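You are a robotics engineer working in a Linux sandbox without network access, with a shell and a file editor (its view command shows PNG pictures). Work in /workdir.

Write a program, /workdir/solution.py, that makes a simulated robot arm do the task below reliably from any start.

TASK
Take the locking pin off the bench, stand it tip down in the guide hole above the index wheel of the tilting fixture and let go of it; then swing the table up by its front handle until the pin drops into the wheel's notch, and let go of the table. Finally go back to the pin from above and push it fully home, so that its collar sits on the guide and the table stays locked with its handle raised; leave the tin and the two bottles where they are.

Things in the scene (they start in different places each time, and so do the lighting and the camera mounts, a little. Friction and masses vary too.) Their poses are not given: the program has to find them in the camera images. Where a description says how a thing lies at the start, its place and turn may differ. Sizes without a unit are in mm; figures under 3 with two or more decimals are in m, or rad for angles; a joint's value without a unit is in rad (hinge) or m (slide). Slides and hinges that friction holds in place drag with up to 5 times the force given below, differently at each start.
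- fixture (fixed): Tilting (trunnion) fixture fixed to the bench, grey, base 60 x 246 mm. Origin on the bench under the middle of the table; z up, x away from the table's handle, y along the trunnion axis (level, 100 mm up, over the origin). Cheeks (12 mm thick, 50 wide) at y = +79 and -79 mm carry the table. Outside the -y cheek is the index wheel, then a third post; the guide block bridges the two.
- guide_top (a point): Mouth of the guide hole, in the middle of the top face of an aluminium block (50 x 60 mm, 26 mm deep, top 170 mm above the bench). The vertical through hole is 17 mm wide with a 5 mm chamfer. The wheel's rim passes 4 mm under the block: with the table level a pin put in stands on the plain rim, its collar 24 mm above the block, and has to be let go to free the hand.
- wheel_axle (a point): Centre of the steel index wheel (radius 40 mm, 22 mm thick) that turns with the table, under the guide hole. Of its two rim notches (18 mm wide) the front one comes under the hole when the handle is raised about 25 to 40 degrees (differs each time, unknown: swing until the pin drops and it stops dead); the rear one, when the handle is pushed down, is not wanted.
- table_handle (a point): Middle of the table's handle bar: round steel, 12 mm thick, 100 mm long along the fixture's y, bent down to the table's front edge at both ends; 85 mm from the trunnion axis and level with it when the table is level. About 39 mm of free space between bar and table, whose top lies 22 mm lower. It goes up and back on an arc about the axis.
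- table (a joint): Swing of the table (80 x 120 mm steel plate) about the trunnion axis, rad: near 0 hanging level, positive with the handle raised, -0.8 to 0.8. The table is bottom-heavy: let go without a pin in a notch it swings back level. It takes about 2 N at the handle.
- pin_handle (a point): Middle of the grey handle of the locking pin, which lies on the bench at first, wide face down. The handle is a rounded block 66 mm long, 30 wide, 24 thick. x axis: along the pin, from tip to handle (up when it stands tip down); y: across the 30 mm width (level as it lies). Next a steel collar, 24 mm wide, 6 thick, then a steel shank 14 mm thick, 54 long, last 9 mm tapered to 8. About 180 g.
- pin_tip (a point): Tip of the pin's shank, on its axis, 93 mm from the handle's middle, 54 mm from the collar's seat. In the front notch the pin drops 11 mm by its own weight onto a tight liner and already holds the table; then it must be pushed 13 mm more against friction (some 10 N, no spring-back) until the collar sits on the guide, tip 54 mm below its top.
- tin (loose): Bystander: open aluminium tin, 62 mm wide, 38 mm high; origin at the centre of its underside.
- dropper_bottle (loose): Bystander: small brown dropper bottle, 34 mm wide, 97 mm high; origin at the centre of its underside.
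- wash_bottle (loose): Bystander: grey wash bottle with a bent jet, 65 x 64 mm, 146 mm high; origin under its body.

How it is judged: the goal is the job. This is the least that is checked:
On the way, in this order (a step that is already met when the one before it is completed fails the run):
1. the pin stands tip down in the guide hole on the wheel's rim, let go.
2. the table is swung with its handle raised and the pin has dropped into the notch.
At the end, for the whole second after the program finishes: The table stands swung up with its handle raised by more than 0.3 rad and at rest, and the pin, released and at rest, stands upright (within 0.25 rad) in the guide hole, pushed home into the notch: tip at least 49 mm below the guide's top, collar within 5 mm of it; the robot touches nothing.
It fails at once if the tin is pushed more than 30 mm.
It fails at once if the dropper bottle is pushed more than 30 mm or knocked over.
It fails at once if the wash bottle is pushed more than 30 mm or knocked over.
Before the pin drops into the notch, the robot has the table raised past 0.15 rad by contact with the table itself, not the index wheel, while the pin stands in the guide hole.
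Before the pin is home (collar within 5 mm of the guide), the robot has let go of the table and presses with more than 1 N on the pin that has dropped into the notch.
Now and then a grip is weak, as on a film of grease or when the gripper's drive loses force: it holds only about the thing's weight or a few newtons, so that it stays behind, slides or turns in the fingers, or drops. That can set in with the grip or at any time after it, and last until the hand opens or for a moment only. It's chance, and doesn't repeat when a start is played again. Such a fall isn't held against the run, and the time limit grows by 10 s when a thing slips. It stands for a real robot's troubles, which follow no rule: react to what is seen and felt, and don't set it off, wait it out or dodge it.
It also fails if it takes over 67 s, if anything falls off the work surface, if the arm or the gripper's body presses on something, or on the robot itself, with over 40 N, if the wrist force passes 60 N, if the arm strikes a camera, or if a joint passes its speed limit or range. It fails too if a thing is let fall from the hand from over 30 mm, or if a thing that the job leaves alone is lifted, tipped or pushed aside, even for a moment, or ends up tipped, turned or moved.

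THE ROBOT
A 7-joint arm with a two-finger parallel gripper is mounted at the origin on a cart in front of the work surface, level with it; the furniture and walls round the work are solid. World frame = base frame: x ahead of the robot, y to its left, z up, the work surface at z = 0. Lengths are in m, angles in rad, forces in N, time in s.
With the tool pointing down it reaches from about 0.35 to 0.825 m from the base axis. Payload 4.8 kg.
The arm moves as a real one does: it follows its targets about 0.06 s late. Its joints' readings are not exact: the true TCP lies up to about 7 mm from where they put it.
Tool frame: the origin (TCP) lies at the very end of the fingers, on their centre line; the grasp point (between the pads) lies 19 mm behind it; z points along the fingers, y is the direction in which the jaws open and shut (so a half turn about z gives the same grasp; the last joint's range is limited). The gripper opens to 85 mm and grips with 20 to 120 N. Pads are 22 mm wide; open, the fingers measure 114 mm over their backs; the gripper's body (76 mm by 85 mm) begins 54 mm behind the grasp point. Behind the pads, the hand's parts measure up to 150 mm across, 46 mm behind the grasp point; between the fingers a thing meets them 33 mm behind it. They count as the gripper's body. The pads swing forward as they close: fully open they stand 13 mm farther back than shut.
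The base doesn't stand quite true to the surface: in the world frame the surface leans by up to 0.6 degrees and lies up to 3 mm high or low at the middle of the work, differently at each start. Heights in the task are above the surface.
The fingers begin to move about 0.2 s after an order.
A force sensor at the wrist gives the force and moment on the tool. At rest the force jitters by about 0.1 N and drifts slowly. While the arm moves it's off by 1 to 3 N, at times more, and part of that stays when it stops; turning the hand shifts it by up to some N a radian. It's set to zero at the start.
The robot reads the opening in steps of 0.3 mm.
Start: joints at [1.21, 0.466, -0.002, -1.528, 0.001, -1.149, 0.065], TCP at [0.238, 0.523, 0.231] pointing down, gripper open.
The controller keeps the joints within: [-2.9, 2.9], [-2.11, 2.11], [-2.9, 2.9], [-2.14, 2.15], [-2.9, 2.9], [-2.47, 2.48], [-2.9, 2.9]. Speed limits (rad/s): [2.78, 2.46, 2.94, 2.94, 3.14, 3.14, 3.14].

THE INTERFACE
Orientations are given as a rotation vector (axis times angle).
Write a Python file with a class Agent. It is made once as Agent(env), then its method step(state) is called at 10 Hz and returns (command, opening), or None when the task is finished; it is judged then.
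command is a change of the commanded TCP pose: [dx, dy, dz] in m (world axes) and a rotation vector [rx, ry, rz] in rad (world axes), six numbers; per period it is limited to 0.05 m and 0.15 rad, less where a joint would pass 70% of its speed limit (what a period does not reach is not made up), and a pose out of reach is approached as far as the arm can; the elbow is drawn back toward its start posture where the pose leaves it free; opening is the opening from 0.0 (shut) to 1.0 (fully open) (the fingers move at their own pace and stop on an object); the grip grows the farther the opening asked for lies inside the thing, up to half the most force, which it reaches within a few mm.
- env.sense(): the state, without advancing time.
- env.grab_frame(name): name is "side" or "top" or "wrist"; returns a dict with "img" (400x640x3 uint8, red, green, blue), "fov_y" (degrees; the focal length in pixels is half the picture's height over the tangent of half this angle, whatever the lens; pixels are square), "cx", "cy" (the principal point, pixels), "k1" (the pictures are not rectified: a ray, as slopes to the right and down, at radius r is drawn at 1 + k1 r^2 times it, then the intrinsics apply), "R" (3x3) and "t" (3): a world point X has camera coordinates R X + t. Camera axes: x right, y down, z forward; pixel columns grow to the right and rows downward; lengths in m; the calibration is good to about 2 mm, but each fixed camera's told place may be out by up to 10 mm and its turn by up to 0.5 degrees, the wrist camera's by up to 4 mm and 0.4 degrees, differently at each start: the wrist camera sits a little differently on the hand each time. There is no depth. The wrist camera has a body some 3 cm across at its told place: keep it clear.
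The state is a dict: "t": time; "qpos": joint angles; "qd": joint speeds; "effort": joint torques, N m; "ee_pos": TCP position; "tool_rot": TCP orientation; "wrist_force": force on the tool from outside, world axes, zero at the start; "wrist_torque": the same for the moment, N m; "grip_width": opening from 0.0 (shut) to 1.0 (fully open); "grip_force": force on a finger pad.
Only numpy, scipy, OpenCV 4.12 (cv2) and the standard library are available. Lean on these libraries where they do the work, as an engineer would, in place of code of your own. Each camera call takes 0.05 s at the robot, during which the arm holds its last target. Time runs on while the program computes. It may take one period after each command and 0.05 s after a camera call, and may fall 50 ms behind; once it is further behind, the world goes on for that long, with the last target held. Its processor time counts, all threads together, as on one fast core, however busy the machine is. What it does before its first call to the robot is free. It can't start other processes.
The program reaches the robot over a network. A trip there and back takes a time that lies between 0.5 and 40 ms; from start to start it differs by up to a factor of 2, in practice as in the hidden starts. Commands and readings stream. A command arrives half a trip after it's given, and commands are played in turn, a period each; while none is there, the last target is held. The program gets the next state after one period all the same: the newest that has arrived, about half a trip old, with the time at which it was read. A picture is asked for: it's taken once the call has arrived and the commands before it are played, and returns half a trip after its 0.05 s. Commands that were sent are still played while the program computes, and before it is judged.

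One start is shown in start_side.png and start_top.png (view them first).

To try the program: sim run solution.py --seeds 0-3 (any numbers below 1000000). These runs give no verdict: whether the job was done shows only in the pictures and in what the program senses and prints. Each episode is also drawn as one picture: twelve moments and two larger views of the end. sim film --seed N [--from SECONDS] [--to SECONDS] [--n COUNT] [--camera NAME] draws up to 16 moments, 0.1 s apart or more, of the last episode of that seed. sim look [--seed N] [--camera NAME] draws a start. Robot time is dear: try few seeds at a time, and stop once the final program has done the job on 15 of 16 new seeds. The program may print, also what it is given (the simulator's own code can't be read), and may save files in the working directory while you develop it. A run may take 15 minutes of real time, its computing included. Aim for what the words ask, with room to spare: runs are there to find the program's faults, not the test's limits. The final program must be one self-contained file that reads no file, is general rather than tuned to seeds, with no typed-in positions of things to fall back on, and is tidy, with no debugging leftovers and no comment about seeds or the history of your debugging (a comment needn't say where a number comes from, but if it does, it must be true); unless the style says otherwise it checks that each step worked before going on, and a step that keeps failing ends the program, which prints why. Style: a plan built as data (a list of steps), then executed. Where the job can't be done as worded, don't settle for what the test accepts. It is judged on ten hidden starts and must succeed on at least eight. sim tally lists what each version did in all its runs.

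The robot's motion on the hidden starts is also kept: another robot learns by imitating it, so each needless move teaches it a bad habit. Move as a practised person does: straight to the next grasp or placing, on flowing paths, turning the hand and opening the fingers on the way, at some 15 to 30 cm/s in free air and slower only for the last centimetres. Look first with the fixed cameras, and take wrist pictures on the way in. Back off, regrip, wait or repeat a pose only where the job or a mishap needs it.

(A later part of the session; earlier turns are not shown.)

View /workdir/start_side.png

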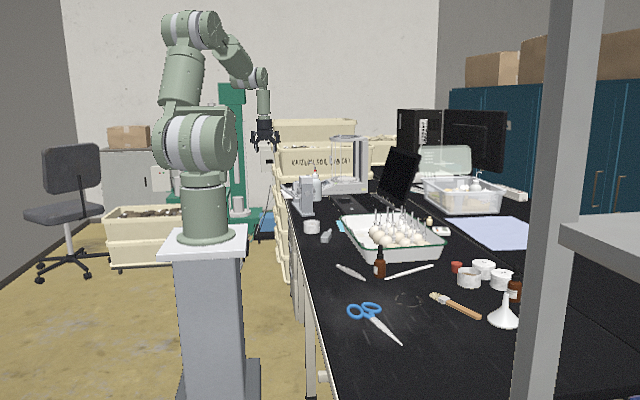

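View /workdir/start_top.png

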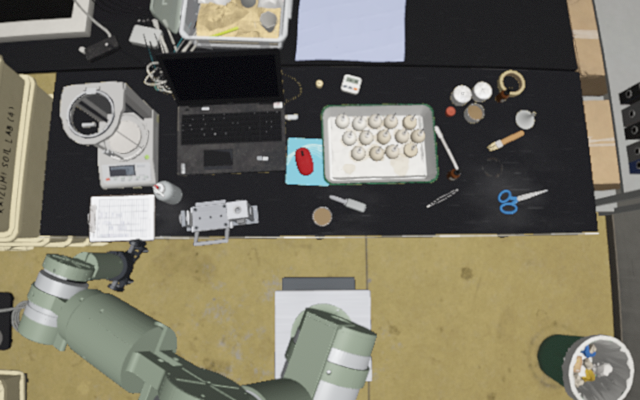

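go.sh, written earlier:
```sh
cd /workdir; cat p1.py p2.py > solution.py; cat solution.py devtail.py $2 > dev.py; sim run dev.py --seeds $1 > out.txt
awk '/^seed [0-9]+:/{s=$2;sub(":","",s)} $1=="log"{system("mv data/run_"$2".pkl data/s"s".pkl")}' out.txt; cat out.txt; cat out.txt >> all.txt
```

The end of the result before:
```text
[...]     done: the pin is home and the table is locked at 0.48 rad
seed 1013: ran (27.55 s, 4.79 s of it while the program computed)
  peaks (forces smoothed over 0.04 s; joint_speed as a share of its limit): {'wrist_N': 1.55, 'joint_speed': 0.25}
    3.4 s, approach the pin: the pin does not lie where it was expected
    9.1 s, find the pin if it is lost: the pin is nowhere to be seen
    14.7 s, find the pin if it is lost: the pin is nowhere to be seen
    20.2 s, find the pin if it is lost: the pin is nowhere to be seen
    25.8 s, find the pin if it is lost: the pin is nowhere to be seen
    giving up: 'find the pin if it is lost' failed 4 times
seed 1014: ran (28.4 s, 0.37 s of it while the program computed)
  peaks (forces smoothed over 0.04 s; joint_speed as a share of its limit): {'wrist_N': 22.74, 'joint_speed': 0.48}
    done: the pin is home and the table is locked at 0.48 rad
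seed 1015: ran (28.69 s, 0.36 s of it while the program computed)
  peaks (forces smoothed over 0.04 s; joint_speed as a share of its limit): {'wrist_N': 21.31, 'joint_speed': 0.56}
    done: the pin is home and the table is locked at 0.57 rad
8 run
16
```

```bash
cd /workdir && cat go.sh && bash go.sh 1007,1013 2>&1 | tail -60; cat p1.py
```

```bash
cd /workdir && cat p2.py; cat show.py; cat grab.py
```

```text
cd /workdir; cat p1.py p2.py > solution.py; cat solution.py devtail.py $2 > dev.py; sim run dev.py --seeds $1 > out.txt
awk '/^seed [0-9]+:/{s=$2;sub(":","",s)} $1=="log"{system("mv data/run_"$2".pkl data/s"s".pkl")}' out.txt; cat out.txt; cat out.txt >> all.txt
      12.1 fallen_pin [544.  573.5  11.1] [100.   -0.5  -0. ] [0.323]
      14.4 standing_pin [422.7 234.  225.3] [-4.  19.9 97.9] [0.0]
      14.4 fallen_pin [543.3 572.3  14.9] [100.   -2.2  -0. ] [0.305]
    14.4 s, find the pin if it is lost: the pin is nowhere to be seen
      15.1 standing_pin [422.7 234.  225.3] [-4.  19.9 97.9] [0.0]
      15.1 fallen_pin [529.9 582.5  53.7] [100.   -0.5  -0. ] [0.314]
      16.0 standing_pin [422.7 234.  225.3] [-4.  19.9 97.9] [0.0]
      16.0 fallen_pin [544.2 573.6  11.3] [100.   -0.1  -0. ] [0.312]
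      18.3 standing_pin [422.7 234.  225.3] [-4.  19.9 97.9] [0.0]
      18.3 fallen_pin [543.  572.3  14.9] [100.   -2.3  -0. ] [0.316]
    18.3 s, find the pin if it is lost: the pin is nowhere to be seen
      18.9 standing_pin [422.7 234.  225.3] [-4.  19.9 97.9] [0.0]
      18.9 fallen_pin [544.  572.3  14.9] [100.   -0.2  -0. ] [0.326]
      19.8 standing_pin [422.7 234.  225.3] [-4.  19.9 97.9] [0.0]
      19.8 fallen_pin [530.7 583.3  49.2] [100.    1.8  -0. ] [0.324]
      22.1 standing_pin [422.7 234.  225.3] [-4.  19.9 97.9] [0.0]
      22.1 fallen_pin [544.2 572.2  15.1] [100.   -1.2  -0. ] [0.347]
    22.1 s, find the pin if it is lost: the pin is nowhere to be seen
    giving up: 'find the pin if it is lost' failed 4 times
    maxF {}
seed 1013: ran (27.56 s, 4.8 s of it while the program computed)
  peaks (forces smoothed over 0.04 s; joint_speed as a share of its limit): {'wrist_N': 1.55, 'joint_speed': 0.25}
  printed:
    log 0
      2.3 fixture [464.5 308.7  -3.4] [99.4 11.1  0. ] [0.022, 0.874]
      3.3 lying_pin [362.  315.6  12.9] [-21.5  97.7   0. ] [0.273]
    3.3 s, approach the pin: the pin does not lie where it was expected
      4.2 standing_pin [472.8 221.8 228. ] [-4.  19.9 97.9] [0.0]
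      4.2 fallen_pin [308.3 245.1  46.9] [ -5.8 -99.8  -0. ] [0.313]
      5.4 standing_pin [485.2 217.5 227.7] [12.  14.4 98.2] [0.296]
      5.4 fallen_pin [303.2 193.3   9.9] [ -9.8 -99.5   0. ] [0.438]
      9.1 standing_pin [485.5 218.8 228.2] [12.4 16.1 97.9] [0.278]
      9.1 fallen_pin [304.  265.2  13.4] [-9.5 99.6 -0. ] [0.462]
    9.1 s, find the pin if it is lost: the pin is nowhere to be seen
      9.9 standing_pin [476.2 213.8 226.9] [ 0.3  9.2 99.6] [0.289]
      9.9 fallen_pin [302.5 192.7   9.4] [ -9.8 -99.5  -0. ] [0.443]
      11.0 standing_pin [485.1 217.4 228.2] [11.8 14.2 98.3] [0.327]
      11.0 fallen_pin [304.1 265.8  13.9] [-9.5 99.5 -0. ] [0.43]
      14.7 standing_pin [486.1 220.2 228.2] [13.  17.8 97.5] [0.294]
      14.7 fallen_pin [303.8 265.3  13.2] [-9.5 99.6 -0. ] [0.436]
    14.7 s, find the pin if it is lost: the pin is nowhere to be seen
      15.5 standing_pin [476.2 213.8 227.2] [ 0.4  9.3 99.6] [0.28]
      15.5 fallen_pin [302.9 192.8   9.7] [ -9.7 -99.5   0. ] [0.444]
      16.5 standing_pin [485.3 217.3 228. ] [12.2 14.1 98.2] [0.306]
      16.5 fallen_pin [304.  265.8  13.3] [-9.3 99.6  0. ] [0.487]
      20.2 standing_pin [486.1 218.6 228.2] [13.  15.7 97.9] [0.302]
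      20.2 fallen_pin [303.7 265.4  13.2] [-9.6 99.5 -0. ] [0.487]
    20.2 s, find the pin if it is lost: the pin is nowhere to be seen
      21.1 standing_pin [476.6 215.3 227. ] [ 1.  11.2 99.4] [0.304]
      21.1 fallen_pin [302.9 193.2  10.2] [ -9.7 -99.5   0. ] [0.451]
      22.1 standing_pin [485.7 217.  227.4] [12.7 13.5 98.3] [0.286]
      22.1 fallen_pin [303.9 265.9  13.3] [-9.5 99.5  0. ] [0.474]
      25.9 standing_pin [486.6 219.9 228.3] [13.8 17.4 97.5] [0.327]
      25.9 fallen_pin [303.  192.4  10.4] [ -9.7 -99.5   0. ] [0.451]
    25.9 s, find the pin if it is lost: the pin is nowhere to be seen
    giving up: 'find the pin if it is lost' failed 4 times
    maxF {}
seed 1007 drawn, picture: /workdir/pics/film_113_1007.png
seed 1013 drawn, picture: /workdir/pics/film_113_1013.png
2 run
"""Lock the tilting fixture, handle raised, with its pin.

The job is the list PLAN at the end of the file. Things are found roughly in the top
picture, then exactly by fitting their outlines to wrist pictures taken on the way in.
Poses are 4x4 matrices; units are m, rad, N and s.
"""
from collections import namedtuple
from itertools import product

import cv2
import numpy as np
from numpy.linalg import inv, norm
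from scipy.optimize import least_squares
from scipy.spatial.transform import Rotation

cv2.setNumThreads(1)

MM = 1e-3
DEG = np.pi / 180
X, Y, Z = np.eye(3)


# ---------------------------------------------------------------- geometry

def pose(position=(0, 0, 0), rotvec=(0, 0, 0)):
    T = np.eye(4)
    T[:3, :3] = cv2.Rodrigues(np.array(rotvec, float))[0]
    T[:3, 3] = position
    return T


def turn(rotvec, about=(0, 0, 0)):
    return pose(about, rotvec) @ pose(-np.asarray(about))


def at(T, position):
    """The orientation of T at another position."""
    return pose(position - T[:3, 3]) @ T


def apply(T, points):
    return np.asarray(points) @ T[:3, :3].T + T[:3, 3]


def rotation_between(A, B):
    return Rotation.from_matrix(B[:3, :3] @ A[:3, :3].T).as_rotvec()


def heading(T):
    return np.arctan2(T[1, 0], T[0, 0])


def box(xs, ys, zs):
    """Corners of a box given in mm."""
    return np.array(list(product(xs, ys, zs))) * MM


def box_distance(points, corners):
    """Distance from the corners' bounding box along the axis where it is greatest; negative inside."""
    return np.maximum(corners.min(0) - points, points - corners.max(0)).max(-1)


def lathe(axis, profile, centre=(0, 0, 0)):
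    """Vertices of a turned part from its (place along the axis, radius) pairs in mm."""
    angle = np.linspace(0, 2 * np.pi, 24, endpoint=False)[:, None]
    ring = np.cos(angle) * np.roll(axis, 1) + np.sin(angle) * np.roll(axis, 2)
    return (np.vstack([place * axis + radius * ring for place, radius in profile]) + centre) * MM


def rounded(corners, radius):
    """Vertices of a box grown by a radius in mm."""
    ball = lathe(X, [(radius * np.sin(a), radius * np.cos(a)) for a in np.arange(-90, 91, 30) * DEG])
    return (corners[:, None] + ball[::2]).reshape(-1, 3)


# ---------------------------------------------------------------- shapes, as lists of convex parts

PIN_TIP = -93 * MM * X
PIN_TOP = 34 * MM * X
PIN_WIDTH = 30 * MM
PIN_HALF_THICKNESS = 12 * MM
PIN = [np.vstack([rounded(box((-28, 28), (-10, 10), (-7, 7)), 5), lathe(X, [(34, 9)])]),
       lathe(X, [(-39, 12), (-33, 12)]),
       lathe(X, [(-93, 4), (-84, 7), (-39, 7)])]

# The pin's tip below the guide's top: on the wheel's rim, dropped into the notch, pushed home.
RIM_DEPTH, NOTCH_DEPTH, HOME_DEPTH = 30 * MM, 41 * MM, 54 * MM
TRUNNION = 100 * MM * Z
GUIDE = np.array([0, -103, 170]) * MM
HANDLE = np.array([-85, 0, 100]) * MM
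TABLE_DOTS = ([lathe(Z, [(78, 3.8)], (0, y, 0)) for y in (-35, 0, 35)]
              + [lathe(Z, [(78, 5.7), (83, 5.7)], (x, y, 0)) for x in (-30, 30) for y in (-48, 48)])
HANDLE_BAR = lathe(Y, [(-55, 6), (55, 6)], HANDLE / MM)
GUIDE_FACE = box((-25.2, 25.2), (-133.2, -72.8), (170,))
GUIDE_MOUTH = lathe(Z, [(0, 13.5)], GUIDE / MM)
FIXTURE = [box((-40, 45), (-62, 62), (78,)), box((-27, 27), (-140, 95), (100,)), HANDLE_BAR,
           box((-85, -40), (44, 56), (90,)), box((-85, -40), (-56, -44), (90,))]

FIXTURE_BULK = [box((-92, 50), (-62, 100), (0, 125)), box((-42, 42), (-146, -62), (0, 170))]
TIN_RADIUS, TIN_HEIGHT = 31 * MM, 38 * MM
TRAY_HEIGHT = 59 * MM

HAND_BODY = [box((-38, 38), (-43, 43), (-73, -200)), box((69, 100), (-24, 7), (-127, -158))]  # with the camera
WRIST = -366 * MM * Z
FULL_OPENING = 85 * MM
HAND_DOWN = turn(np.pi * (X + Y) / 2 ** 0.5)  # jaws along x, camera on the +y side


def pad_setback(opening):
    """How far the fingertips stand behind the TCP, from the fingers' linkage."""
    return 57.3 * MM - np.sqrt((57.5 * MM) ** 2 - (opening / 2 - 5.5 * MM) ** 2)


def hand_shape(opening):
    """Pads, fingers and their links in the tool frame."""
    y, z = opening / 2 / MM, -pad_setback(opening) / MM
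    knuckle = box((-14, 14), (y + 1, y + 32), (z - 47, z - 57))
    side = [box((-11, 11), (y, y + 8), (z, z - 38)),
            np.vstack([box((-8, 8), (y + 8,), (z - 14,)), box((-8, 8), (y + 14.5,), (z - 24, z - 36))]),
            np.vstack([box((-8, 8), (y + 8, y + 15), (z - 36,)), knuckle]),
            np.vstack([knuckle, box((-19, 19), (8, 68), (-100,))])]
    return side + [part * (1, -1, 1) for part in side]


def table_pose(fixture, angle):
    return fixture @ turn(angle * Y, TRUNNION)


# ---------------------------------------------------------------- vision

FEWEST_POINTS = 70  # an outline with fewer visible points counts for less
WORK_AREA = (0.28, -0.6), (0.7, 0.6)  # the strip of bench that is searched


class View:
    """A picture with the pose and lens of its camera."""

    def __init__(self, frame):
        self.image = frame["img"].astype(np.float32)
        self.focal = len(self.image) / 2 / np.tan(frame["fov_y"] * DEG / 2)
        self.centre = np.array([frame["cx"], frame["cy"]])
        self.k1 = frame["k1"]
        self.from_world = np.vstack([np.c_[frame["R"], frame["t"]], (0, 0, 0, 1)])
        self.hidden = np.zeros(self.image.shape[:2], np.uint8)
        self.tool = None

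    def project(self, points):
        local = apply(self.from_world, points)
        slope = np.clip(local[..., :2] / np.maximum(local[..., 2:], MM), -1.3, 1.3)
        return slope * (1 + self.k1 * (slope ** 2).sum(-1, keepdims=True)) * self.focal + self.centre

    def hide(self, parts, T):
        """Mark what lies behind these parts as not to be measured."""
        for part in parts:
            hull = cv2.convexHull(self.project(apply(T, part)).astype(np.int32))
            cv2.fillConvexPoly(self.hidden, hull, 1)
            cv2.polylines(self.hidden, [hull], True, 1, 5)

    def sees(self, pixels):
        return cv2.remap(self.hidden, pixels.astype(np.float32), None, cv2.INTER_NEAREST, borderValue=1) == 0

    def colours(self, pixels):
        return cv2.remap(self.image, pixels.astype(np.float32), None, cv2.INTER_LINEAR,
                         borderMode=cv2.BORDER_REPLICATE)

    def plan(self, low, high, height, step):
        """The picture laid on a level plane: world points and their colours."""
        xs, ys = np.mgrid[low[0]:high[0]:step, low[1]:high[1]:step]
        points = np.dstack([xs, ys, np.full_like(xs, height)])
        pixels = self.project(points)
        return points, self.colours(pixels) * self.sees(pixels)[..., None]


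def greyness(colours):
    """1 on light, colourless things; 0 on the dark bench and on coloured things."""
    high, low = colours.max(-1), colours.min(-1)
    return np.clip((low - 55) / 40, 0, 1) * np.clip((low / (high + 1) - 0.62) / 0.12, 0, 1)


def darkness(colours):
    level = colours.mean(-1)
    return 1 - np.clip(level / np.percentile(level, 85), 0, 1)


def search(view, parts, feature, low, high, height, step, headings, rim):
    """Level pose at which the parts' footprint stands out most from a rim around it, and its score."""
    points, colours = view.plan(low, high, height, step)
    picture = feature(colours).astype(np.float32)
    border = round(rim / step)
    half = int(max(norm(part[:, :2], axis=1).max() for part in parts) / step) + border + 1
    disc = cv2.getStructuringElement(cv2.MORPH_ELLIPSE, (2 * border + 1,) * 2)
    best = None, -np.inf
    for angle in headings:
        inside = np.zeros((2 * half + 1,) * 2, np.float32)
        for part in parts:
            cells = apply(turn(angle * Z), part)[:, 1::-1] / step + half
            cv2.fillConvexPoly(inside, cv2.convexHull(np.round(cells).astype(np.int32)), 1)
        around = cv2.dilate(inside, disc) - inside
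        scores = cv2.filter2D(picture, -1, inside / inside.sum() - around / around.sum())
        _, score, _, (column, row) = cv2.minMaxLoc(scores)
        if score > best[1]:
            best = pose(points[row, column], angle * Z), score
    return best


def outline(view, parts, T, merge=True):
    """Visible points on the parts' silhouettes (in the parts' frame) and their outward normals in the picture."""
    pixels = [view.project(apply(T, part)).astype(np.float32) for part in parts]
    hulls = [cv2.convexHull(p, returnPoints=False)[:, 0] for p in pixels]
    all_points, all_normals = [], []
    for index, (part, hull) in enumerate(zip(parts, hulls)):
        loop = np.r_[hull, hull[0]]
        sides = np.diff(pixels[index][loop], axis=0)
        lengths = norm(sides, axis=1) + 1e-6
        starts = np.r_[0, np.cumsum(lengths)]
        count = int(np.clip(starts[-1] / 3, 12, 100))
        places = (np.arange(count) + 0.5) * starts[-1] / count
        points = np.column_stack([np.interp(places, starts, c) for c in part[loop].T])
        normals = (sides[:, ::-1] * (1, -1) / lengths[:, None])[np.searchsorted(starts, places) - 1]
        outside = view.project(apply(T, points)) + 2 * normals
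        keep = view.sees(outside[None])[0]
        for other in range(len(parts)):
            if merge and other != index:
                polygon = pixels[other][hulls[other]]
                keep &= [cv2.pointPolygonTest(polygon, p, False) < 0 for p in outside.tolist()]
        all_points.append(points[keep])
        all_normals.append(normals[keep])
    return np.vstack(all_points), np.vstack(all_normals)


def edge_strength(view, pixels, normals, offsets):
    """Colour change per pixel along each normal, at the given offsets."""
    line = pixels[:, None] + offsets[:, None] * normals[:, None]
    across = 0.75 * normals[:, None]
    return norm(view.colours(line + across) - view.colours(line - across), axis=-1) / (1.5 * 3 ** 0.5)


def find_edges(view, pixels, normals, reach):
    """The best edge within reach of each pixel along its normal, and whether it is a clear one."""
    offsets = np.arange(-reach, reach + 0.25, 0.5)
    strength = cv2.GaussianBlur(edge_strength(view, pixels, normals, offsets), (5, 1), 1)
    left, middle, right = strength[:, :-2], strength[:, 1:-1], strength[:, 2:]
    peaks = (middle >= left) & (middle > right) & (middle > 3)
    best = np.argmax(peaks * np.sqrt(middle) * np.exp(-(offsets[1:-1] / reach) ** 2), axis=1)
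    a, b, c = (side[np.arange(len(best)), best] for side in (left, middle, right))
    shift = offsets[best + 1] + np.clip(0.25 * (c - a) / np.maximum(2 * b - a - c, 1e-6), -0.25, 0.25)
    return pixels + shift[:, None] * normals, peaks.any(axis=1)


def fit(view, contour, place, spread, reaches, start=None):
    """Fit a model's outline to the picture's edges.

    contour(x) gives model points and their normals, place(x, points) puts them in the world;
    x is expected within about `spread` of zero; edges are sought within each of the `reaches` (pixels)
    in turn. Returns x and its support: the share of the outline that lies on an edge.
    """
    spread = np.asarray(spread)
    x = np.zeros(len(spread)) if start is None else np.asarray(start, float)
    for reach in reaches:
        points, normals = contour(x)
        if len(points) < 12:
            return x, 0.0
        edges, clear = find_edges(view, view.project(place(x, points)), normals, reach)

        def misses(v):
            return ((view.project(place(v, points)) - edges) * normals).sum(1)[clear]

        for tolerance in (reach, reach / 4):
            weights = 1 / np.hypot(1, misses(x) / tolerance)
            x = x + least_squares(lambda step: np.r_[weights * misses(x + step), 1.5 * (x + step) / spread],
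                                  np.zeros_like(x), x_scale=spread, method="lm", ftol=0.05).x
    return x, np.sum(np.abs(misses(x)) < 1.2) / max(len(points), FEWEST_POINTS)


def fit_rigid(view, parts, pose_of, spread, reaches, start=None):
    x, support = fit(view, lambda v: outline(view, parts, pose_of(v)),
                     lambda v, points: apply(pose_of(v), points), spread, reaches, start)
    return pose_of(x), support


def level_shift(T, x):
    """T moved by x[:3] and turned by x[3] about the vertical through its origin."""
    return pose(x[:3]) @ turn(x[3] * Z, T[:3, 3]) @ T


def calibrate_mount(view, opening):
    """Correction of the wrist camera's frame that puts the pads' light side faces where they are seen."""
    inner, outer = opening / 2 + 1.15 * MM, opening / 2 + 6.2 * MM
    tip, root = -pad_setback(opening) - 5.8 * MM, -pad_setback(opening) - 39 * MM
    x = 11 * MM
    middle = np.array([x, (inner + outer) / 2, (tip + root) / 2])
    # Edges of a pad: two ends, number of samples, and +1 or -1 if it is lighter or darker outside.
    sides = [((x, inner, tip - 3 * MM), (x, inner, root + 2 * MM), 14, -1),
             ((x, outer, tip - 14 * MM), (x, outer, root + 2 * MM), 14, -1),
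             ((x, inner + MM, tip), (x, outer - MM, tip), 8, 0),
             ((x, inner + MM, root), (x, outer - 2 * MM, root), 8, 1),
             ((x - 4.5 * MM, inner + MM, root), (x - 4.5 * MM, inner + 2.5 * MM, root), 8, -1)]
    points, normals, signs = [], [], []
    for mirror, (a, b, count, brighter_outside) in product(((1, 1, 1), (1, -1, 1)), sides):
        line = apply(view.tool, np.linspace(a, b, count) * mirror)
        first, last, centre = view.project([line[0], line[-1], apply(view.tool, middle * mirror)])
        normal = (last - first)[::-1] * (1, -1) / norm(last - first)
        points += list(line)
        normals += [normal * np.sign(normal @ (first - centre))] * count
        signs += [brighter_outside] * count
    points, normals = np.array(points), np.array(normals)

    def correction(v):
        return pose(v[:3], v[3:])

    shifts = np.mgrid[-6:6.1:0.75, -6:6.1:0.75, -4.5:5:1.5].reshape(3, -1).T * MM
    pixels = view.project(points[::2] + (shifts @ view.from_world[:3, :3])[:, None])
    rise = (view.colours(pixels + 1.5 * normals[::2]) - view.colours(pixels - 1.5 * normals[::2]))[..., 1]
    start = np.r_[shifts[np.argmax(np.tanh(rise / 60) @ signs[::2])], 0, 0, 0]
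    to_world = inv(view.from_world)
    v, support = fit(view, lambda v: (points, normals),
                     lambda v, p: apply(to_world @ correction(v) @ view.from_world, p),
                     [4 * MM] * 3 + [0.1 * DEG] * 3, (4, 3), start)
    return correction(v), support


def spot_pin(view, area=WORK_AREA):
    return search(view, PIN, greyness, *area, PIN_HALF_THICKNESS, 3 * MM, np.arange(0, 360, 6) * DEG, 9 * MM)


def spot_tin(view):
    """Centre of the tin, found by its brown contents, or None."""
    def brownness(colours):
        red, green, blue = np.moveaxis(colours, -1, 0)
        return (red > green) & (green > blue + 12)

    T, score = search(view, [lathe(Z, [(0, 27)])], brownness, *WORK_AREA, 25 * MM, 4 * MM, [0], 12 * MM)
    return T[:2, 3] if score > 0.6 else None


def spot_clear_place(view, pin):
    """A patch of bare bench near the pin with room for it and the hand."""
    step = 5 * MM
    points, colours = view.plan(*WORK_AREA, 0, step)
    under_pin = box_distance(apply(inv(pin), points), np.vstack(PIN)) < 10 * MM
    bare = ((colours.max(-1) < 85) | under_pin).astype(np.uint8)
    room = cv2.distanceTransform(cv2.erode(bare, np.ones((1, round(0.08 / step)))), cv2.DIST_L2, 3) * step
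    merit = np.minimum(room, 0.085) - 0.2 * norm(points - apply(pin, PIN_TIP / 3), axis=-1)
    return points.reshape(-1, 3)[np.argmax(merit), :2]


def spot_fixture(view):
    T, score = search(view, FIXTURE, greyness, *WORK_AREA, 90 * MM, 4 * MM, np.arange(-60, 61, 3) * DEG, 16 * MM)
    return pose(-90 * MM * Z) @ T, score


def match_pin(view, guess):
    middle = guess[:3, 3]
    return search(view, PIN, greyness, middle - 0.115, middle + 0.115, middle[2], 2 * MM,
                  heading(guess) + np.arange(-12, 13, 3) * DEG, 6 * MM)[0]


def measure_lying_pin(view, guess):
    return fit_rigid(view, PIN, lambda x: level_shift(guess, x), [5 * MM] * 3 + [4 * DEG], (10, 7, 4, 2))


def measure_fallen_pin(view, guess):
    """Like measure_lying_pin, but it may be on its narrow face, on top of the tin or propped against it."""
    camera, frame = inv(view.from_world)[:3, 3], pose(guess[:3, 3], heading(guess) * Z)
    starts = [guess]
    for height, slope, roll in ((12, 0, 0), (15, 0, 90), (50, 0, 0), (53, 0, 90), (24, 20, 0), (45, -25, 0)):
        place = camera + (guess[:3, 3] - camera) * (camera[2] - height * MM) / (camera[2] - guess[2, 3])
        starts.append(at(frame, place) @ turn(slope * DEG * Y) @ turn(roll * DEG * X))
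    fits = [fit_rigid(view, PIN, lambda x: level_shift(turn(x[4] * frame[:3, 1], start[:3, 3]) @ start, x),
                      [5 * MM] * 3 + [4 * DEG, 0.3 * DEG + 0.3 * abs(start[2, 0])], (10, 7, 4, 2))
            for start in starts]
    return max(fits, key=lambda result: result[1] - 0.3 * abs(result[0][2, 0]))  # level is likelier


def measure_fixture(view, guess, angle, spread, reaches):
    """Fixture pose and table angle from the table's dots, its handle bar and the guide's top."""
    def contour(x):
        fixture = level_shift(guess, x)
        moving = outline(view, TABLE_DOTS + [HANDLE_BAR], table_pose(fixture, angle + x[4]), merge=False)
        fixed = outline(view, [GUIDE_FACE, GUIDE_MOUTH], fixture, merge=False)
        return [np.vstack(pair) for pair in zip(moving, fixed)]

    def place(x, points):
        fixture = level_shift(guess, x)
        on_guide = points[:, 2:] > GUIDE[2] - MM
        return np.where(on_guide, apply(fixture, points), apply(table_pose(fixture, angle + x[4]), points))

    x, support = fit(view, contour, place, spread, reaches)
    return level_shift(guess, x), angle + x[4], support


def match_table_dots(view, guess):
    middle = guess[:3, 3]
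    T, _ = search(view, TABLE_DOTS, darkness, middle - 0.085, middle + 0.085, middle[2] + 80 * MM, 1.25 * MM,
                      heading(guess) + np.arange(-14, 15, 2) * DEG, 3 * MM)
    return pose(-80 * MM * Z) @ T


def rank_outlines(view, parts, pose_of, candidates, merge=True):
    """The candidates in the order of how well their outlines lie on the picture's edges."""
    def score(x):
        points, normals = outline(view, parts, pose_of(x), merge)
        if len(points) < 12:
            return 0
        strength = edge_strength(view, view.project(apply(pose_of(x), points)), normals, np.arange(-2.0, 3))
        return np.tanh(strength.max(axis=1) / 15).sum() / max(len(points), FEWEST_POINTS)

    return sorted(candidates, key=score, reverse=True)


def first_good(fits):
    """The first fit that is clearly right, else the best of them."""
    tried = []
    for result in fits:
        tried.append(result)
        if result[1] > 0.76:
            break
    return max(tried, key=lambda result: result[1])


def match_table_angle(view, fixture):
    return rank_outlines(view, TABLE_DOTS + [HANDLE_BAR], lambda angle: table_pose(fixture, angle),
                         np.arange(-0.3, 0.82, 0.03), merge=False)[0]


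def measure_held_pin(view, held):
    """Pose of the pin in the tool frame, allowing for its having slid or turned between the pads."""
    pinch = -7 * MM * Z

    def pose_of(x):
        return view.tool @ pose(x[:3]) @ turn(x[3] * Y, pinch) @ turn(x[4] * held[:3, 2], pinch) @ held

    pin, support = fit_rigid(view, PIN, pose_of, [2 * MM, MM, 2 * MM, 2 * DEG, 2 * DEG], (10, 6, 3))
    if support < 0.75:
        starts = rank_outlines(view, PIN, pose_of, [np.r_[-slide * MM * held[:3, 0], angle * DEG, 0]
                                                    for angle in range(-96, 25, 8) for slide in range(0, 41, 10)])
        other = first_good(fit_rigid(view, PIN, pose_of, [15 * MM, MM, 15 * MM, 1, 5 * DEG], (20, 14, 8, 4, 3), start)
                           for start in starts[:3])
        if other[1] > support + 0.1:
            pin, support = other
    return inv(view.tool) @ pin, support


def upright_pin(fixture, depth):
    """The pin standing with its tip this far below the guide's top."""
    return (fixture @ pose(GUIDE - depth * Z, 10 * DEG * Z) @ turn(-90 * DEG * Z) @ turn(-90 * DEG * Y)
            @ pose(-PIN_TIP))


def measure_standing_pin(view, fixture, depth):
    """Pose of the pin, which leans as far as the guide hole lets it."""
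    def pose_of(x):
        lean = turn((x[0], x[1], 0), apply(fixture, GUIDE - 15 * MM * Z))
        return pose(x[3:]) @ lean @ upright_pin(fixture, depth) @ turn(x[2] * X)

    parts = PIN[:2] + [lathe(X, [((PIN_TIP[0] + depth) / MM, 7), (-39, 7)])]
    steps = np.arange(-0.2, 0.21, 0.04)
    leans = rank_outlines(view, parts[:1], pose_of,
                          [np.array([a, b, 0, 0, 0, 0]) for a, b in product(steps, steps) if np.hypot(a, b) < 0.21])
    starts = rank_outlines(view, parts[:1], pose_of, [lean + (0, 0, spin * DEG, 0, 0, 0)
                                                      for lean in leans[:4] for spin in range(-60, 61, 20)])
    spread = [0.15, 0.15, 0.5, 0.7 * MM, 0.7 * MM, 3 * MM]
    return first_good(fit_rigid(view, parts, pose_of, spread, (8, 5, 3, 2), start) for start in starts[:5])


def find_tray(view, near):
    """Box round as much of the tray's green rim as is seen near a point on the bench, or None."""
    points, colours = view.plan(near - 0.15, near + 0.15, near[2] + TRAY_HEIGHT, 1.5 * MM)
    red, green, blue = np.moveaxis(colours, -1, 0)
    rim = points[(green > red + 20) & (green > blue + 10) & (green < 170)]
    if len(rim) < 60:
        return None
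    low, high = np.percentile(rim, (3, 99), axis=0)
    return np.array([low - (0, 0.1, 0.1), high + (0.2, 0, 0)])
```

```text


# ---------------------------------------------------------------- motion

PERIOD = 0.1
LAG = 0.75  # periods by which the state trails the orders
FRICTION_STRAY = np.array([10 * MM] * 3 + [0.04] * 3)
BLEND = 4  # periods by which a stroke overlaps the one before it


class Arm:
    """Sums smooth, overlapping strokes into one command a period. Its waits are generators of commands."""

    def __init__(self, state):
        self.state = state
        self.base = self.goal = self.target = self.tool
        self.change = np.zeros(6)
        self.strokes = []
        self.opening = FULL_OPENING
        self.rest_force = self.force  # the sensor's reading out of contact, as last seen by feel()

    @property
    def tool(self):
        return pose(self.state["ee_pos"], self.state["tool_rot"])

    @property
    def force(self):
        return np.array(self.state["wrist_force"])

    @property
    def width(self):
        return self.state["grip_width"] * FULL_OPENING

    @property
    def grip(self):
        return float(self.state["grip_force"])

    def glide(self, goal, speed=0.25, spin=0.9, ramp=6):
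        """Add a stroke from the last goal to a new one."""
        shift, rotation = goal[:3, 3] - self.goal[:3, 3], rotation_between(self.goal, goal)
        swivel = hand_yaw(goal) - hand_yaw(self.goal)
        if abs(swivel) > 2.5 and swivel * rotation[2] < 0:  # the short way would pass the last joint's limit
            rotation *= 1 - 2 * np.pi / norm(rotation)
        periods = max(1, round(max(norm(shift) / speed, norm(rotation) / spin) / PERIOD))
        pace = np.convolve(np.ones(periods), np.hanning(ramp + 2)[1:-1])
        self.strokes.append((np.r_[shift, rotation], [0, *np.cumsum(pace) / pace.sum()]))
        self.goal = goal

    def set_target(self, target):
        """Drop all strokes and go to the target in the next period."""
        self.base = self.goal = target
        self.strokes = []

    def nudge(self, shift):
        """Shift the whole remaining motion within the next period."""
        self.base, self.goal = pose(shift) @ self.base, pose(shift) @ self.goal

    def command(self):
        target = self.base
        for stroke, progress in self.strokes:
            if len(progress) > 1:
                progress.pop(0)
            target = displaced(target, progress[0] * stroke)
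        # Joint friction keeps the arm some mm off its orders; more than that is motion lost at a limit.
        stray = difference(self.target, self.tool) + LAG * self.change
        lost = stray - np.clip(stray, -FRICTION_STRAY, FRICTION_STRAY)
        self.change = difference(self.target, target) - 0.4 * lost
        self.target = target
        return self.change, self.opening / FULL_OPENING

    def finish(self, early=0):
        """Play the strokes until `early` periods of them are left, for the next stroke to blend with."""
        while any(len(progress) > 1 + early for _, progress in self.strokes):
            yield self.command()

    def move(self, goal, early=0, **pace):
        self.glide(goal, **pace)
        yield from self.finish(early)

    def feel(self, goal, early=0, **pace):
        """Move, but stop on meeting something; tell whether the goal was reached."""
        self.rest_force = self.force
        for command in self.move(goal, early, **pace):
            yield command
            if norm(self.force - self.rest_force) > 10:
                self.set_target(raised(self.tool, 3 * MM))
                yield self.command()
                return False
            self.rest_force += np.clip(0.3 * (self.force - self.rest_force), -0.3, 0.3)
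        return True

    def brake(self):
        """Drop all strokes and coast to a stop."""
        self.set_target(self.target)
        self.goal = displaced(self.target, 1.5 * self.change)
        self.strokes = [(1.5 * self.change, [0, 0.5, 0.83, 1])]

    def hold(self, periods):
        for _ in range(periods):
            yield self.command()

    def set_fingers(self, opening):
        """Order an opening and wait until the fingers are there or have stopped on something."""
        self.opening = opening
        yield from self.hold(3)
        for _ in range(10):
            before = self.width
            if abs(before - opening) < MM:
                return
            yield self.command()
            if abs(self.width - before) < 0.5 * MM:
                return


def difference(A, B):
    return np.r_[B[:3, 3] - A[:3, 3], rotation_between(A, B)]


def displaced(T, change):
    return at(turn(change[3:]) @ T, T[:3, 3] + change[:3])


def hand_yaw(tool):
    """Turn of the hand about the vertical from HAND_DOWN, counted within the last joint's range."""
    return (np.arctan2(tool[1, 1], tool[0, 1]) + 280 * DEG) % (2 * np.pi) - 280 * DEG


def give_way(force):
    """The small step that relieves a contact force."""
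    size = norm(force)
    return force / max(size, 1e-6) * np.clip((size - 2) * 0.05 * MM, 0, 1.5 * MM)


def raised(T, height):
    return pose(height * Z) @ T


# ---------------------------------------------------------------- grasping the pin

# tilt: toward the handle's end; lean: sideways; play: opening beyond the handle's width;
# along: place on the pin's axis; reverse: camera on the handle's side instead of the tip's.
Grasp = namedtuple("Grasp", "tilt lean play along reverse", defaults=(-21 * MM, False))
Obstacles = namedtuple("Obstacles", "fixture tin tray")

# The hand tilts back over the pin's handle, so that it still points downward once the pin is upright.
# Beside the tray it also leans away from it. In order of preference:
CARRYING_GRASPS = [Grasp(tilt * DEG, lean * DEG, play * MM) for tilt, lean, play in
                   ((30, 0, 20), (30, 5, 14), (25, 9, 11), (20, 12, 10), (15, 14, 9))]
# Grasps that only serve to move a badly placed pin to a clear patch of bench.
SHIFTING_GRASPS = [Grasp(tilt * DEG, lean * DEG, 10 * MM, along * MM, reverse)
                   for along in (-21, 0, 15) for reverse in (False, True)
                   for tilt, lean in ((0, 0), (20, 0), (-20, 0), (0, 7), (0, -7), (0, 14), (0, -14))]
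ROOM_WANTED, ROOM_NEEDED = 2.5 * MM, -3 * MM  # hand_shape() and the tray's box are on the large side
MOST_YAW = 21 * DEG  # over the pin, the last joint turns the hand no farther


def level_frame(pin):
    """The lying pin's frame with z up, and the height of its axis above the bench."""
    on_wide_face = abs(pin[2, 2]) > 0.7
    return pose(pin[:3, 3], heading(pin) * Z), PIN_HALF_THICKNESS if on_wide_face else PIN_WIDTH / 2


def pinch_width(pin, lean):
    """Width of the lying pin's handle between jaws that lean by this much."""
    return np.ptp(apply(inv(level_frame(pin)[0] @ turn(lean * X)) @ pin, PIN[0])[:, 1])


def grasp_opening(pin, grasp):
    return pinch_width(pin, grasp.lean) + grasp.play


def grasp_pose(pin, grasp):
    """Tool pose with the pads on the pin's handle, just clear of the bench."""
    frame, height = level_frame(pin)
    hand = turn(grasp.lean * X) @ turn((np.pi + grasp.tilt) * Y) @ turn(grasp.reverse * np.pi * Z)
    lowest = min(apply(hand, np.vstack(hand_shape(width)))[:, 2].min()
                 for width in (PIN_WIDTH, grasp_opening(pin, grasp)))
    clearance = np.interp(abs(grasp.lean), (0, 14 * DEG), (4.4 * MM, 3.3 * MM))  # leaning, one pad is higher
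    return frame @ at(hand, np.array([grasp.along, 0, clearance - height - lowest]))


def grasp_room(pin, grasp, obstacles):
    """Least distance from the hand to the things around the pin; negative where it can't be got there."""
    tool = grasp_pose(pin, grasp)
    if not MOST_YAW - np.pi < hand_yaw(tool) <= MOST_YAW or norm(apply(tool, WRIST)[:2]) < 0.35:
        return -1.0
    shares = np.linspace(0, 0.5, 4)[:, None, None, None]
    hand = apply(tool, np.vstack([(shares * part + (1 - shares) * part[:, None]).reshape(-1, 3)
                                  for part in hand_shape(grasp_opening(pin, grasp)) + HAND_BODY]))
    distances = [box_distance(apply(inv(obstacles.fixture), hand), bulk) for bulk in FIXTURE_BULK]
    if obstacles.tray is not None:
        distances.append(box_distance(hand, obstacles.tray))
    if obstacles.tin is not None:
        distances.append(np.maximum(norm(hand[:, :2] - obstacles.tin, axis=1) - TIN_RADIUS, hand[:, 2] - TIN_HEIGHT))
    return np.min(distances)


def choose_grasp(pin, obstacles):
    """The first grasp with room to spare, else the roomiest that will do, else None."""
    for grasps in (CARRYING_GRASPS, SHIFTING_GRASPS):
        rooms = [min(grasp_room(pin, grasp, obstacles), ROOM_WANTED) for grasp in grasps]
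        if max(rooms) > ROOM_NEEDED:
            return grasps[np.argmax(rooms)]
    return None


def has_slipped(before, after):
    return norm(apply(before, PIN_TIP) - apply(after, PIN_TIP)) > 10 * MM


# ---------------------------------------------------------------- the job

# Openings asked of the fingers: the farther inside the thing, the harder the grip.
AROUND_PIN, FIRM_ON_PIN = 50 * MM, 16 * MM
AROUND_BAR, LIGHT_ON_BAR = 34 * MM, 10.8 * MM
BAR_BIAS = 0.7 * MM * X  # the bar is felt a little nearer to the table than it is seen
HOVER_DEPTH = -20 * MM
LOOKOUT_HEIGHT = 0.3
RAISED = 0.25  # a table found above this angle is held by the pin
EASY_REACH = 0.43  # nearer to the base than this, a hand pointing down brings the elbow to its limit


class Mishap(Exception):
    """A step did not work; `resume` is the action to go on from, if not the one the plan names."""

    def __init__(self, reason, resume=None):
        super().__init__(reason)
        self.resume = resume


class Job:
    """What is known about the scene, and the actions the plan is made of."""

    def __init__(self, env, arm):
        self.env, self.arm = env, arm
        self.start = arm.tool
        self.tool_in_camera = self.mount_correction = None
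        self.fixture = self.tin = self.clear_place = self.bench_height = None
        self.table_angle = 0.0
        self.pin_fell = False
        self.aim_offset = 0.0  # toward the camera, the direction in which the tip is seen least well
        self.pin = None  # in the world; None while it is in the hand or lost
        self.held = self.grasp = None  # the pin in the tool frame, and how it was taken

    # ---- looking

    def wrist_view(self):
        view = View(self.env.grab_frame("wrist"))
        view.tool = inv(view.from_world) @ self.tool_in_camera
        view.from_world = self.mount_correction @ view.from_world
        view.hide(hand_shape(self.arm.width), view.tool)
        return view

    def update_fixture(self, view):
        fixture, angle, support = measure_fixture(view, self.fixture, self.table_angle,
                                                  [2 * MM] * 3 + [0.5 * DEG, 0.02], (8, 4, 3))
        if support > 0.55:
            self.fixture, self.table_angle = fixture, angle

    def update_lying_pin(self, view, guess):
        pin, support = (measure_fallen_pin if self.pin_fell else measure_lying_pin)(view, guess)
        self.pin = pin if support > (0.68 if self.pin_fell else 0.5) else None
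        return self.pin is not None

    def update_standing_pin(self, view, depth):
        pin, support = measure_standing_pin(view, self.fixture, depth)
        self.pin = pin if support > 0.55 and pin[2, 0] > np.cos(0.3) else None
        return self.pin is not None

    def survey(self):
        top, wrist = View(self.env.grab_frame("top")), View(self.env.grab_frame("wrist"))
        wrist.tool = self.arm.tool
        self.tool_in_camera = wrist.from_world @ wrist.tool
        self.mount_correction, support = calibrate_mount(wrist, self.arm.width)
        self.pin, pin_score = spot_pin(top)
        self.fixture, fixture_score = spot_fixture(top)
        if min(support, pin_score, fixture_score) < 0.4:
            yield from self.arm.hold(1)
            raise Mishap("the pin, the fixture or the fingers are not seen")
        self.tin = spot_tin(top)
        self.clear_place = spot_clear_place(top, self.pin)

    def pass_over_fixture(self):
        yield from self.arm.move(self.fixture @ at(HAND_DOWN, np.array([-0.015, -0.11, 0.23])), 6, ramp=10)
        view = self.wrist_view()
        fixture, angle, support = measure_fixture(view, match_table_dots(view, self.fixture), 0,
                                                  [5 * MM] * 3 + [3 * DEG, 0.04], (8, 4, 3))
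        if support < 0.4:
            yield from self.arm.finish()
            raise Mishap("the fixture's outline does not fit the wrist picture")
        self.fixture, self.table_angle = fixture, angle

    def find_pin(self):
        """Look for a pin that has left the hand: from where the hand is, from above, then with the top camera."""
        if self.pin is not None:
            return
        arm = self.arm
        self.pin_fell = True
        arm.opening = AROUND_PIN
        yield from arm.finish()
        yield from arm.hold(4)
        here = arm.goal[:2, 3]
        area = np.maximum(here - 0.4, WORK_AREA[0]), np.minimum(here + 0.25, WORK_AREA[1])
        above = at(turn(-20 * DEG * Z) @ HAND_DOWN, np.r_[here, LOOKOUT_HEIGHT])
        if self.sees_fallen_pin(area):
            return
        yield from arm.move(above)
        if self.sees_fallen_pin(area):
            return
        yield from arm.move(at(above, np.r_[self.start[:2, 3], LOOKOUT_HEIGHT]))
        guess, score = spot_pin(View(self.env.grab_frame("top")), area)
        yield from arm.move(at(above, np.r_[guess[:2, 3], LOOKOUT_HEIGHT]) if score > 0.6 else above)
        if not self.sees_fallen_pin(area):
            raise Mishap("the pin is nowhere to be seen")

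    def sees_fallen_pin(self, area):
        view = self.wrist_view()
        if self.update_standing_pin(view, RIM_DEPTH):
            raise Mishap("the pin stands in the guide after all", Job.release_pin)
        view.hide(FIXTURE + [GUIDE_FACE], self.fixture)
        guess, score = spot_pin(view, area)
        return score > 0.45 and self.update_lying_pin(view, match_pin(view, guess))

    # ---- the pin, from the bench to the guide

    def approach_pin(self):
        """Look at the pin and what is around it on the way in, and choose the grasp."""
        self.arm.opening = AROUND_PIN
        lookout = level_frame(self.pin)[0] @ pose(0.1 * Z, (np.pi + CARRYING_GRASPS[0].tilt) * Y)
        if not -70 * DEG < hand_yaw(lookout) <= MOST_YAW:
            yaw = MOST_YAW - (MOST_YAW - hand_yaw(lookout)) % np.pi
            lookout = at(turn(yaw * Z) @ HAND_DOWN, apply(self.pin, PIN_TIP / 3) + 0.12 * Z) @ pose(-25 * MM * X)
        if norm(self.pin[:2, 3] - apply(self.fixture, GUIDE)[:2]) < 0.18:
            lookout[2, 3] = 0.2
        yield from self.arm.move(lookout, 4, ramp=10)
        view = self.wrist_view()
        if not self.update_lying_pin(view, match_pin(view, self.pin)):
            raise Mishap("the pin does not lie where it was expected")
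        if self.bench_height is None:
            self.bench_height = self.pin[2, 3] - PIN_HALF_THICKNESS
< truncated lines 341-344 >
...e, self.tin, tray))
        if self.grasp is None:
            raise Mishap("there is no room for the hand beside the pin")

    def grip_pin(self):
        arm = self.arm
        arm.opening = grasp_opening(self.pin, self.grasp)
        yield from arm.move(raised(grasp_pose(self.pin, self.grasp), 28 * MM), 5, speed=0.12, spin=0.5, ramp=10)
        if not self.update_lying_pin(self.wrist_view(), self.pin):
            raise Mishap("the pin does not lie where it was expected")
        hand = grasp_pose(self.pin, self.grasp)
        arm.glide(raised(hand, arm.goal[2, 3] - hand[2, 3]), ramp=4)
        if not (yield from arm.feel(hand, 1, speed=0.04)):
            yield from arm.move(raised(arm.goal, 40 * MM))
            raise Mishap("the hand met something on its way down to the pin")
        yield from arm.set_fingers(pinch_width(self.pin, 0.75 * self.grasp.lean) - MM)
        self.held = inv(arm.tool) @ self.pin @ turn(self.grasp.lean * X)  # the jaws roll it square
        self.pin, self.aim_offset = None, 0.0

    def holds_pin(self):
        return self.arm.width > FIRM_ON_PIN + 4 * MM

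    def lift_pin(self):
        arm = self.arm
        taken_at = arm.goal
        arm.glide(raised(taken_at, 0.07), speed=0.18)
        yield from arm.hold(1)
        arm.opening = FIRM_ON_PIN  # squeezing drives the pads forward, so not while the pin is on the bench
        yield from arm.finish(2)
        if self.grasp in SHIFTING_GRASPS:
            yield from self.lay_pin_down(self.hand_at_clear_place())
            raise Mishap("the pin lay badly and has been moved to a clear place")
        view = self.wrist_view()
        held, support = measure_held_pin(view, self.held)
        if self.holds_pin() and support > 0.55 and not has_slipped(self.held, held):
            self.held = held
        elif not self.holds_pin() or self.update_lying_pin(view, level_frame(taken_at @ self.held)[0]):
            raise Mishap("the pin stayed behind")
        else:
            yield from self.lay_pin_down(taken_at)
            raise Mishap("the pin slipped in the fingers")

    def hand_at_clear_place(self):
        middle = np.r_[self.clear_place, self.bench_height + PIN_HALF_THICKNESS + 3 * MM]
        return grasp_pose(pose(middle, -105 * DEG * Z) @ pose(-PIN_TIP / 3), self.grasp)

    def lay_pin_down(self, hand):
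        """Lower the pin in an easy grip, so that the bench can turn it level if it hangs, and let go."""
        arm = self.arm
        yield from self.carry(raised(hand, 0.07), 2)
        if self.grasp not in SHIFTING_GRASPS:
            arm.opening = arm.width
        yield from arm.feel(raised(hand, 3 * MM), speed=0.05)
        yield from arm.set_fingers(arm.width + 12 * MM)
        yield from arm.move(raised(hand, 0.08), BLEND)

    def hand_for_pin(self, depth):
        """Tool pose that holds the pin upright at a depth in the guide, with the hand out over the table."""
        return upright_pin(self.fixture, depth) @ pose(self.aim_offset * Z) @ inv(self.held)

    def carry(self, goal, early, **pace):
        """Move with the pin in the hand, and stop if it drops."""
        for command in self.arm.move(goal, early, **pace):
            yield command
            if not self.holds_pin():
                self.arm.brake()
                raise Mishap("the pin dropped", Job.find_pin)

    def carry_pin(self):
        """Turn the pin upright on an arc that keeps the wrist from folding in toward the base."""
        hover = self.hand_for_pin(HOVER_DEPTH)
        way = difference(self.arm.goal, hover)
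        passing = at(HAND_DOWN, self.arm.goal[:3, 3] + way[:3] * (0.4, 0.4, 0.5))
        passing[0, 3] = max(passing[0, 3], EASY_REACH)
        yield from self.carry(passing, 7, spin=1.1, ramp=8)
        yield from self.carry(pose(-0.07 * way[:3] * (1, 1, 0) / norm(way[:2]) + 8 * MM * Z) @ hover, 7,
                              spin=1.0, ramp=8)

    def aim_pin(self):
        """Hold the tip over the hole and see both in one picture."""
        yield from self.carry(self.hand_for_pin(HOVER_DEPTH), 1, speed=0.18, ramp=8)
        view = self.wrist_view()
        held, support = measure_held_pin(view, self.held)
        if support < 0.5:
            yield from self.carry(at(self.arm.goal, np.r_[self.clear_place, self.arm.goal[2, 3]]), 8)
            yield from self.lay_pin_down(self.hand_at_clear_place())
            raise Mishap("the pin can't be made out in the fingers", Job.find_pin)
        if has_slipped(self.held, held):
            self.held = held
            raise Mishap("the pin shifted in the fingers")
        # Against this cluttered background the pin's distance is unsure: take only its shift across the view.
        sight = apply(held, PIN_TIP) - inv(self.tool_in_camera)[:3, 3]
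        shift = apply(held, PIN_TIP) - apply(self.held, PIN_TIP)
        self.held = pose(shift - sight * (shift @ sight) / (sight @ sight)) @ self.held
        view.hide(PIN, view.tool @ held)
        self.update_fixture(view)

    def insert_pin(self):
        """Lower the pin to the wheel's rim, letting the hole steer it."""
        arm = self.arm
        yield from self.carry(self.hand_for_pin(-5 * MM), 2, speed=0.05, ramp=4)
        rest, on_rim = arm.force, self.hand_for_pin(RIM_DEPTH)[2, 3]
        for _ in range(50):
            force, left = arm.force - rest, arm.tool[2, 3] - on_rim
            if left < 3.5 * MM or force[2] > 7:
                break
            running_free = 8 * MM < left < 24 * MM and norm(force) < 3
            arm.nudge(give_way(force * (1, 1, 0)) - (2.2 if running_free else 1.4) * MM * Z)
            yield arm.command()
        if force[2] > 7:
            arm.set_target(raised(arm.target, 4 * MM))
            yield arm.command()
        if left > 12 * MM and not self.update_standing_pin(self.wrist_view(), RIM_DEPTH):
            self.aim_offset = -self.aim_offset - 5 * MM * (self.aim_offset >= 0)  # -5, +5, -10 mm
            raise Mishap("the tip missed the hole")

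    def release_pin(self):
        arm = self.arm
        yield from arm.set_fingers(62 * MM)
        yield from arm.move(arm.goal @ pose(-60 * MM * Z), 3, speed=0.2)
        if not self.update_standing_pin(self.wrist_view(), RIM_DEPTH):
            raise Mishap("the pin does not stand in the guide")

    # ---- the table

    def hand_on_handle(self):
        hand = self.fixture @ turn(-10 * DEG * X) @ HAND_DOWN
        return at(hand, apply(table_pose(self.fixture, self.table_angle), HANDLE + BAR_BIAS)) @ pose(18 * MM * Z)

    def grip_handle(self):
        """Take the bar lightly, so that it can turn between the pads."""
        arm = self.arm
        arm.opening = AROUND_BAR
        yield from arm.move(raised(self.hand_on_handle(), 50 * MM), 3, ramp=8)
        self.update_fixture(self.wrist_view())
        if not (yield from arm.feel(self.hand_on_handle(), 1, speed=0.12)):
            yield from arm.move(raised(arm.goal, 30 * MM), 2)
            raise Mishap("the hand met something on its way down to the handle")
        # Close the last mm slowly and let the bar centre the hand. Start upward meanwhile, so that the
        # joints reverse before they are loaded.
        for slack in (6, 4, 2.5, 1.5, 0.7, 0, 0, 0):
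            arm.opening = LIGHT_ON_BAR + slack * MM
            arm.nudge(give_way((arm.force - arm.rest_force) * (1, 1, 0)) + MM * Z)
            yield arm.command()

    def swing_table(self):
        """Lead the handle up its arc until it stops dead, or slips out of the fingers."""
        arm = self.arm
        radius = -HANDLE[0]
        level = arm.tool[2, 3] - radius * np.sin(self.table_angle)
        loads = []
        while arm.width > LIGHT_ON_BAR - 2 * MM:
            angle = np.arcsin(min((arm.tool[2, 3] - level) / radius, 1))
            advance = np.clip((0.47 - angle) / 3 * radius, 1.2 * MM, min(1.5 + 0.5 * len(loads), 4) * MM)
            along = table_pose(self.fixture, angle + 2 * advance / radius)[:3, 2]
            force = arm.force - arm.rest_force
            loads.append(-force @ along)
            if angle > 1.1 or loads[-1] > 22 or angle > 0.4 and loads[-1] > np.median(loads[-12:]) + 4:
                arm.nudge(-1.5 * MM * along)
                break
            ease = 0.4 * MM * ((arm.grip > 35) - (arm.grip < 8))  # keep the grip light but sure
            arm.opening = max(arm.opening + ease, LIGHT_ON_BAR - 3 * MM)
            arm.nudge(advance * along + give_way(force + loads[-1] * along))
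            yield arm.command()

    def release_table(self):
        """Open gradually, so that the outer finger lets the table down onto the pin; see that it stays up."""
        arm = self.arm
        for opening in np.linspace(LIGHT_ON_BAR, AROUND_BAR + 4 * MM, 6)[1:]:
            arm.opening = opening
            yield arm.command()
        yield from arm.move(arm.goal @ pose(-50 * MM * Z), 2, speed=0.2)
        view = self.wrist_view()
        self.table_angle = match_table_angle(view, self.fixture)
        self.update_fixture(view)
        if self.table_angle < RAISED:
            yield from self.arm.hold(6)
            self.table_angle = match_table_angle(self.wrist_view(), self.fixture)
            raise Mishap("the table swung back")

    # ---- the pin, home

    def push_pin(self):
        """Press on the pin's top with shut fingers until the force jumps as the collar meets the guide."""
        arm = self.arm
        arm.opening = 0
        hand = self.fixture @ HAND_DOWN
        above = apply(upright_pin(self.fixture, NOTCH_DEPTH), PIN_TOP) + 35 * MM * Z
        yield from arm.move(at(hand, above + (arm.goal[:3, 3] - above) * (0.5, 0.5, 0)), BLEND + 1)
        yield from arm.move(at(hand, above), 1, speed=0.18)
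        view = self.wrist_view()
        if not self.update_standing_pin(view, NOTCH_DEPTH):
            raise Mishap("the pin is not seen in the guide")
        view.hide(PIN, self.pin)
        self.update_fixture(view)
        home = apply(upright_pin(self.fixture, HOME_DEPTH), PIN_TOP)[2]
        top = np.r_[apply(self.pin, PIN_TOP)[:2], home + HOME_DEPTH - NOTCH_DEPTH]
        yield from arm.feel(at(hand, top + 3 * MM * Z), 2, speed=0.08)
        loads, seated = [0.0], False
        while not seated and (left := arm.tool[2, 3] - home) > -7 * MM and loads[-1] < 38:
            sideways = give_way((arm.force - arm.rest_force) * (1, 1, 0))
            arm.nudge(sideways - (1 if left > 3 * MM else 0.4) * MM * Z)
            yield arm.command()
            loads.append((arm.force - arm.rest_force)[2])
            seated = left < 4.5 * MM and loads[-1] > np.median(loads[-7:]) + 4.5
        arm.nudge(MM * Z)
        yield from arm.move(raised(arm.goal, 40 * MM), speed=0.2)
        if not seated:
            raise Mishap("the collar did not come down on the guide")

    def check_lock(self):
        yield from self.arm.hold(1)
        view = self.wrist_view()
        self.table_angle = match_table_angle(view, self.fixture)
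        if not self.update_standing_pin(view, HOME_DEPTH):
            raise Mishap("the pin is not seen home in the guide")
        view.hide(PIN, self.pin)
        self.update_fixture(view)
        if self.table_angle < RAISED:
            raise Mishap("the table is not raised", Job.grip_handle)


# ---------------------------------------------------------------- the plan

Step = namedtuple("Step", "name action retry_from")

PLAN = [
    Step("survey the bench", Job.survey, Job.survey),
    Step("pass over the fixture", Job.pass_over_fixture, Job.pass_over_fixture),
    Step("find the pin if it is lost", Job.find_pin, Job.find_pin),
    Step("approach the pin", Job.approach_pin, Job.find_pin),
    Step("grip the pin", Job.grip_pin, Job.find_pin),
    Step("lift the pin", Job.lift_pin, Job.find_pin),
    Step("carry the pin to the guide", Job.carry_pin, Job.find_pin),
    Step("aim the pin at the hole", Job.aim_pin, Job.aim_pin),
    Step("lower the pin onto the wheel", Job.insert_pin, Job.aim_pin),
    Step("let go of the pin", Job.release_pin, Job.find_pin),
    Step("grip the table's handle", Job.grip_handle, Job.grip_handle),
    Step("swing the table up", Job.swing_table, Job.grip_handle),
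    Step("let go of the table", Job.release_table, Job.grip_handle),
    Step("push the pin home", Job.push_pin, Job.push_pin),
    Step("check the lock", Job.check_lock, Job.push_pin),
]
MAX_FAILURES = 4


def execute(plan, job):
    """Run the steps in turn, going back after a mishap; yields the robot's commands."""
    actions = [step.action for step in plan]
    failures = [0] * len(plan)
    index = 0
    while index < len(plan):
        step = plan[index]
        try:
            yield from step.action(job)
            index += 1
        except Mishap as mishap:
            print(f"{job.arm.state['t']:.1f} s, {step.name}: {mishap}")
            failures[index] += 1
            if failures[index] == MAX_FAILURES:
                print(f"giving up: '{step.name}' failed {MAX_FAILURES} times")
                yield from job.arm.finish()
                return
            index = actions.index(mishap.resume or step.retry_from)
    print(f"done: the pin is home and the table is locked at {job.table_angle:.2f} rad")


class Agent:
    def __init__(self, env):
        self.env = env
        self.arm = self.commands = None

    def step(self, state):
        if self.arm is None:
            self.arm = Arm(state)
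            self.commands = execute(PLAN, Job(self.env, self.arm))
        self.arm.state = state
        return next(self.commands, None)
import sys;from t1 import *
def load(s):
    L={'st':[],'fr':[],'fits':[]};f=open(f'data/s{s}.pkl','rb')
    while 1:
        try:d=pickle.load(f)
        except Exception:return L
        for k in L:L[k]+=d[k]
def vw(L,e):
    v=View(L['fr'][e[2]]);v.from_world,v.tool,v.hidden=e[3:6];return v
def pic(L,e):
    v=vw(L,e);r=e[-1];n=e[0]
    it=[(TABLE_DOTS+[HANDLE_BAR],table_pose(*r[:2]),0),([GUIDE_FACE,GUIDE_MOUTH],r[0],0)] if 'fix' in n else [(PIN,v.tool@r[0] if 'held' in n else r[0],1)]
    im=cv2.resize(draw(v,it)[:,280:1080],(480,480),interpolation=cv2.INTER_AREA);cv2.putText(im,'%s %.1f %.2f'%(n[8:],e[1],r[-1]),(5,470),0,.6,(0,255,0),2);return im
def sheet(I,n=4):
    I+=[I[0]*0]*(-len(I)%n);save('m.png',np.vstack([np.hstack(I[i:i+n]) for i in range(0,len(I),n)]))
if __name__=='__main__':
  L=load(sys.argv[1]);np.set_printoptions(precision=1,suppress=True,linewidth=200)
  if len(sys.argv)>2:
    for st,T,n in L['st']:
        if any(k in n for k in sys.argv[2:]):print('%.2f'%st['t'],n[:5],T[:3,3]/MM,(st['ee_pos']-T[:3,3])/MM,'F',st['wrist_force'],'w %.1f g %.0f'%(st['grip_width']*85,st['grip_force']))
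  else:sheet([pic(L,e) for e in L['fits']])
import numpy as np,pickle,time,os
class Agent:
    def __init__(s,env): s.env=env
    def step(s,st):
        d={n:s.env.grab_frame(n) for n in('top','side','wrist')}
        d['st']=st
        pickle.dump(d,open('data/start_%d.pkl'%time.time_ns(),'wb'))
        return None
```

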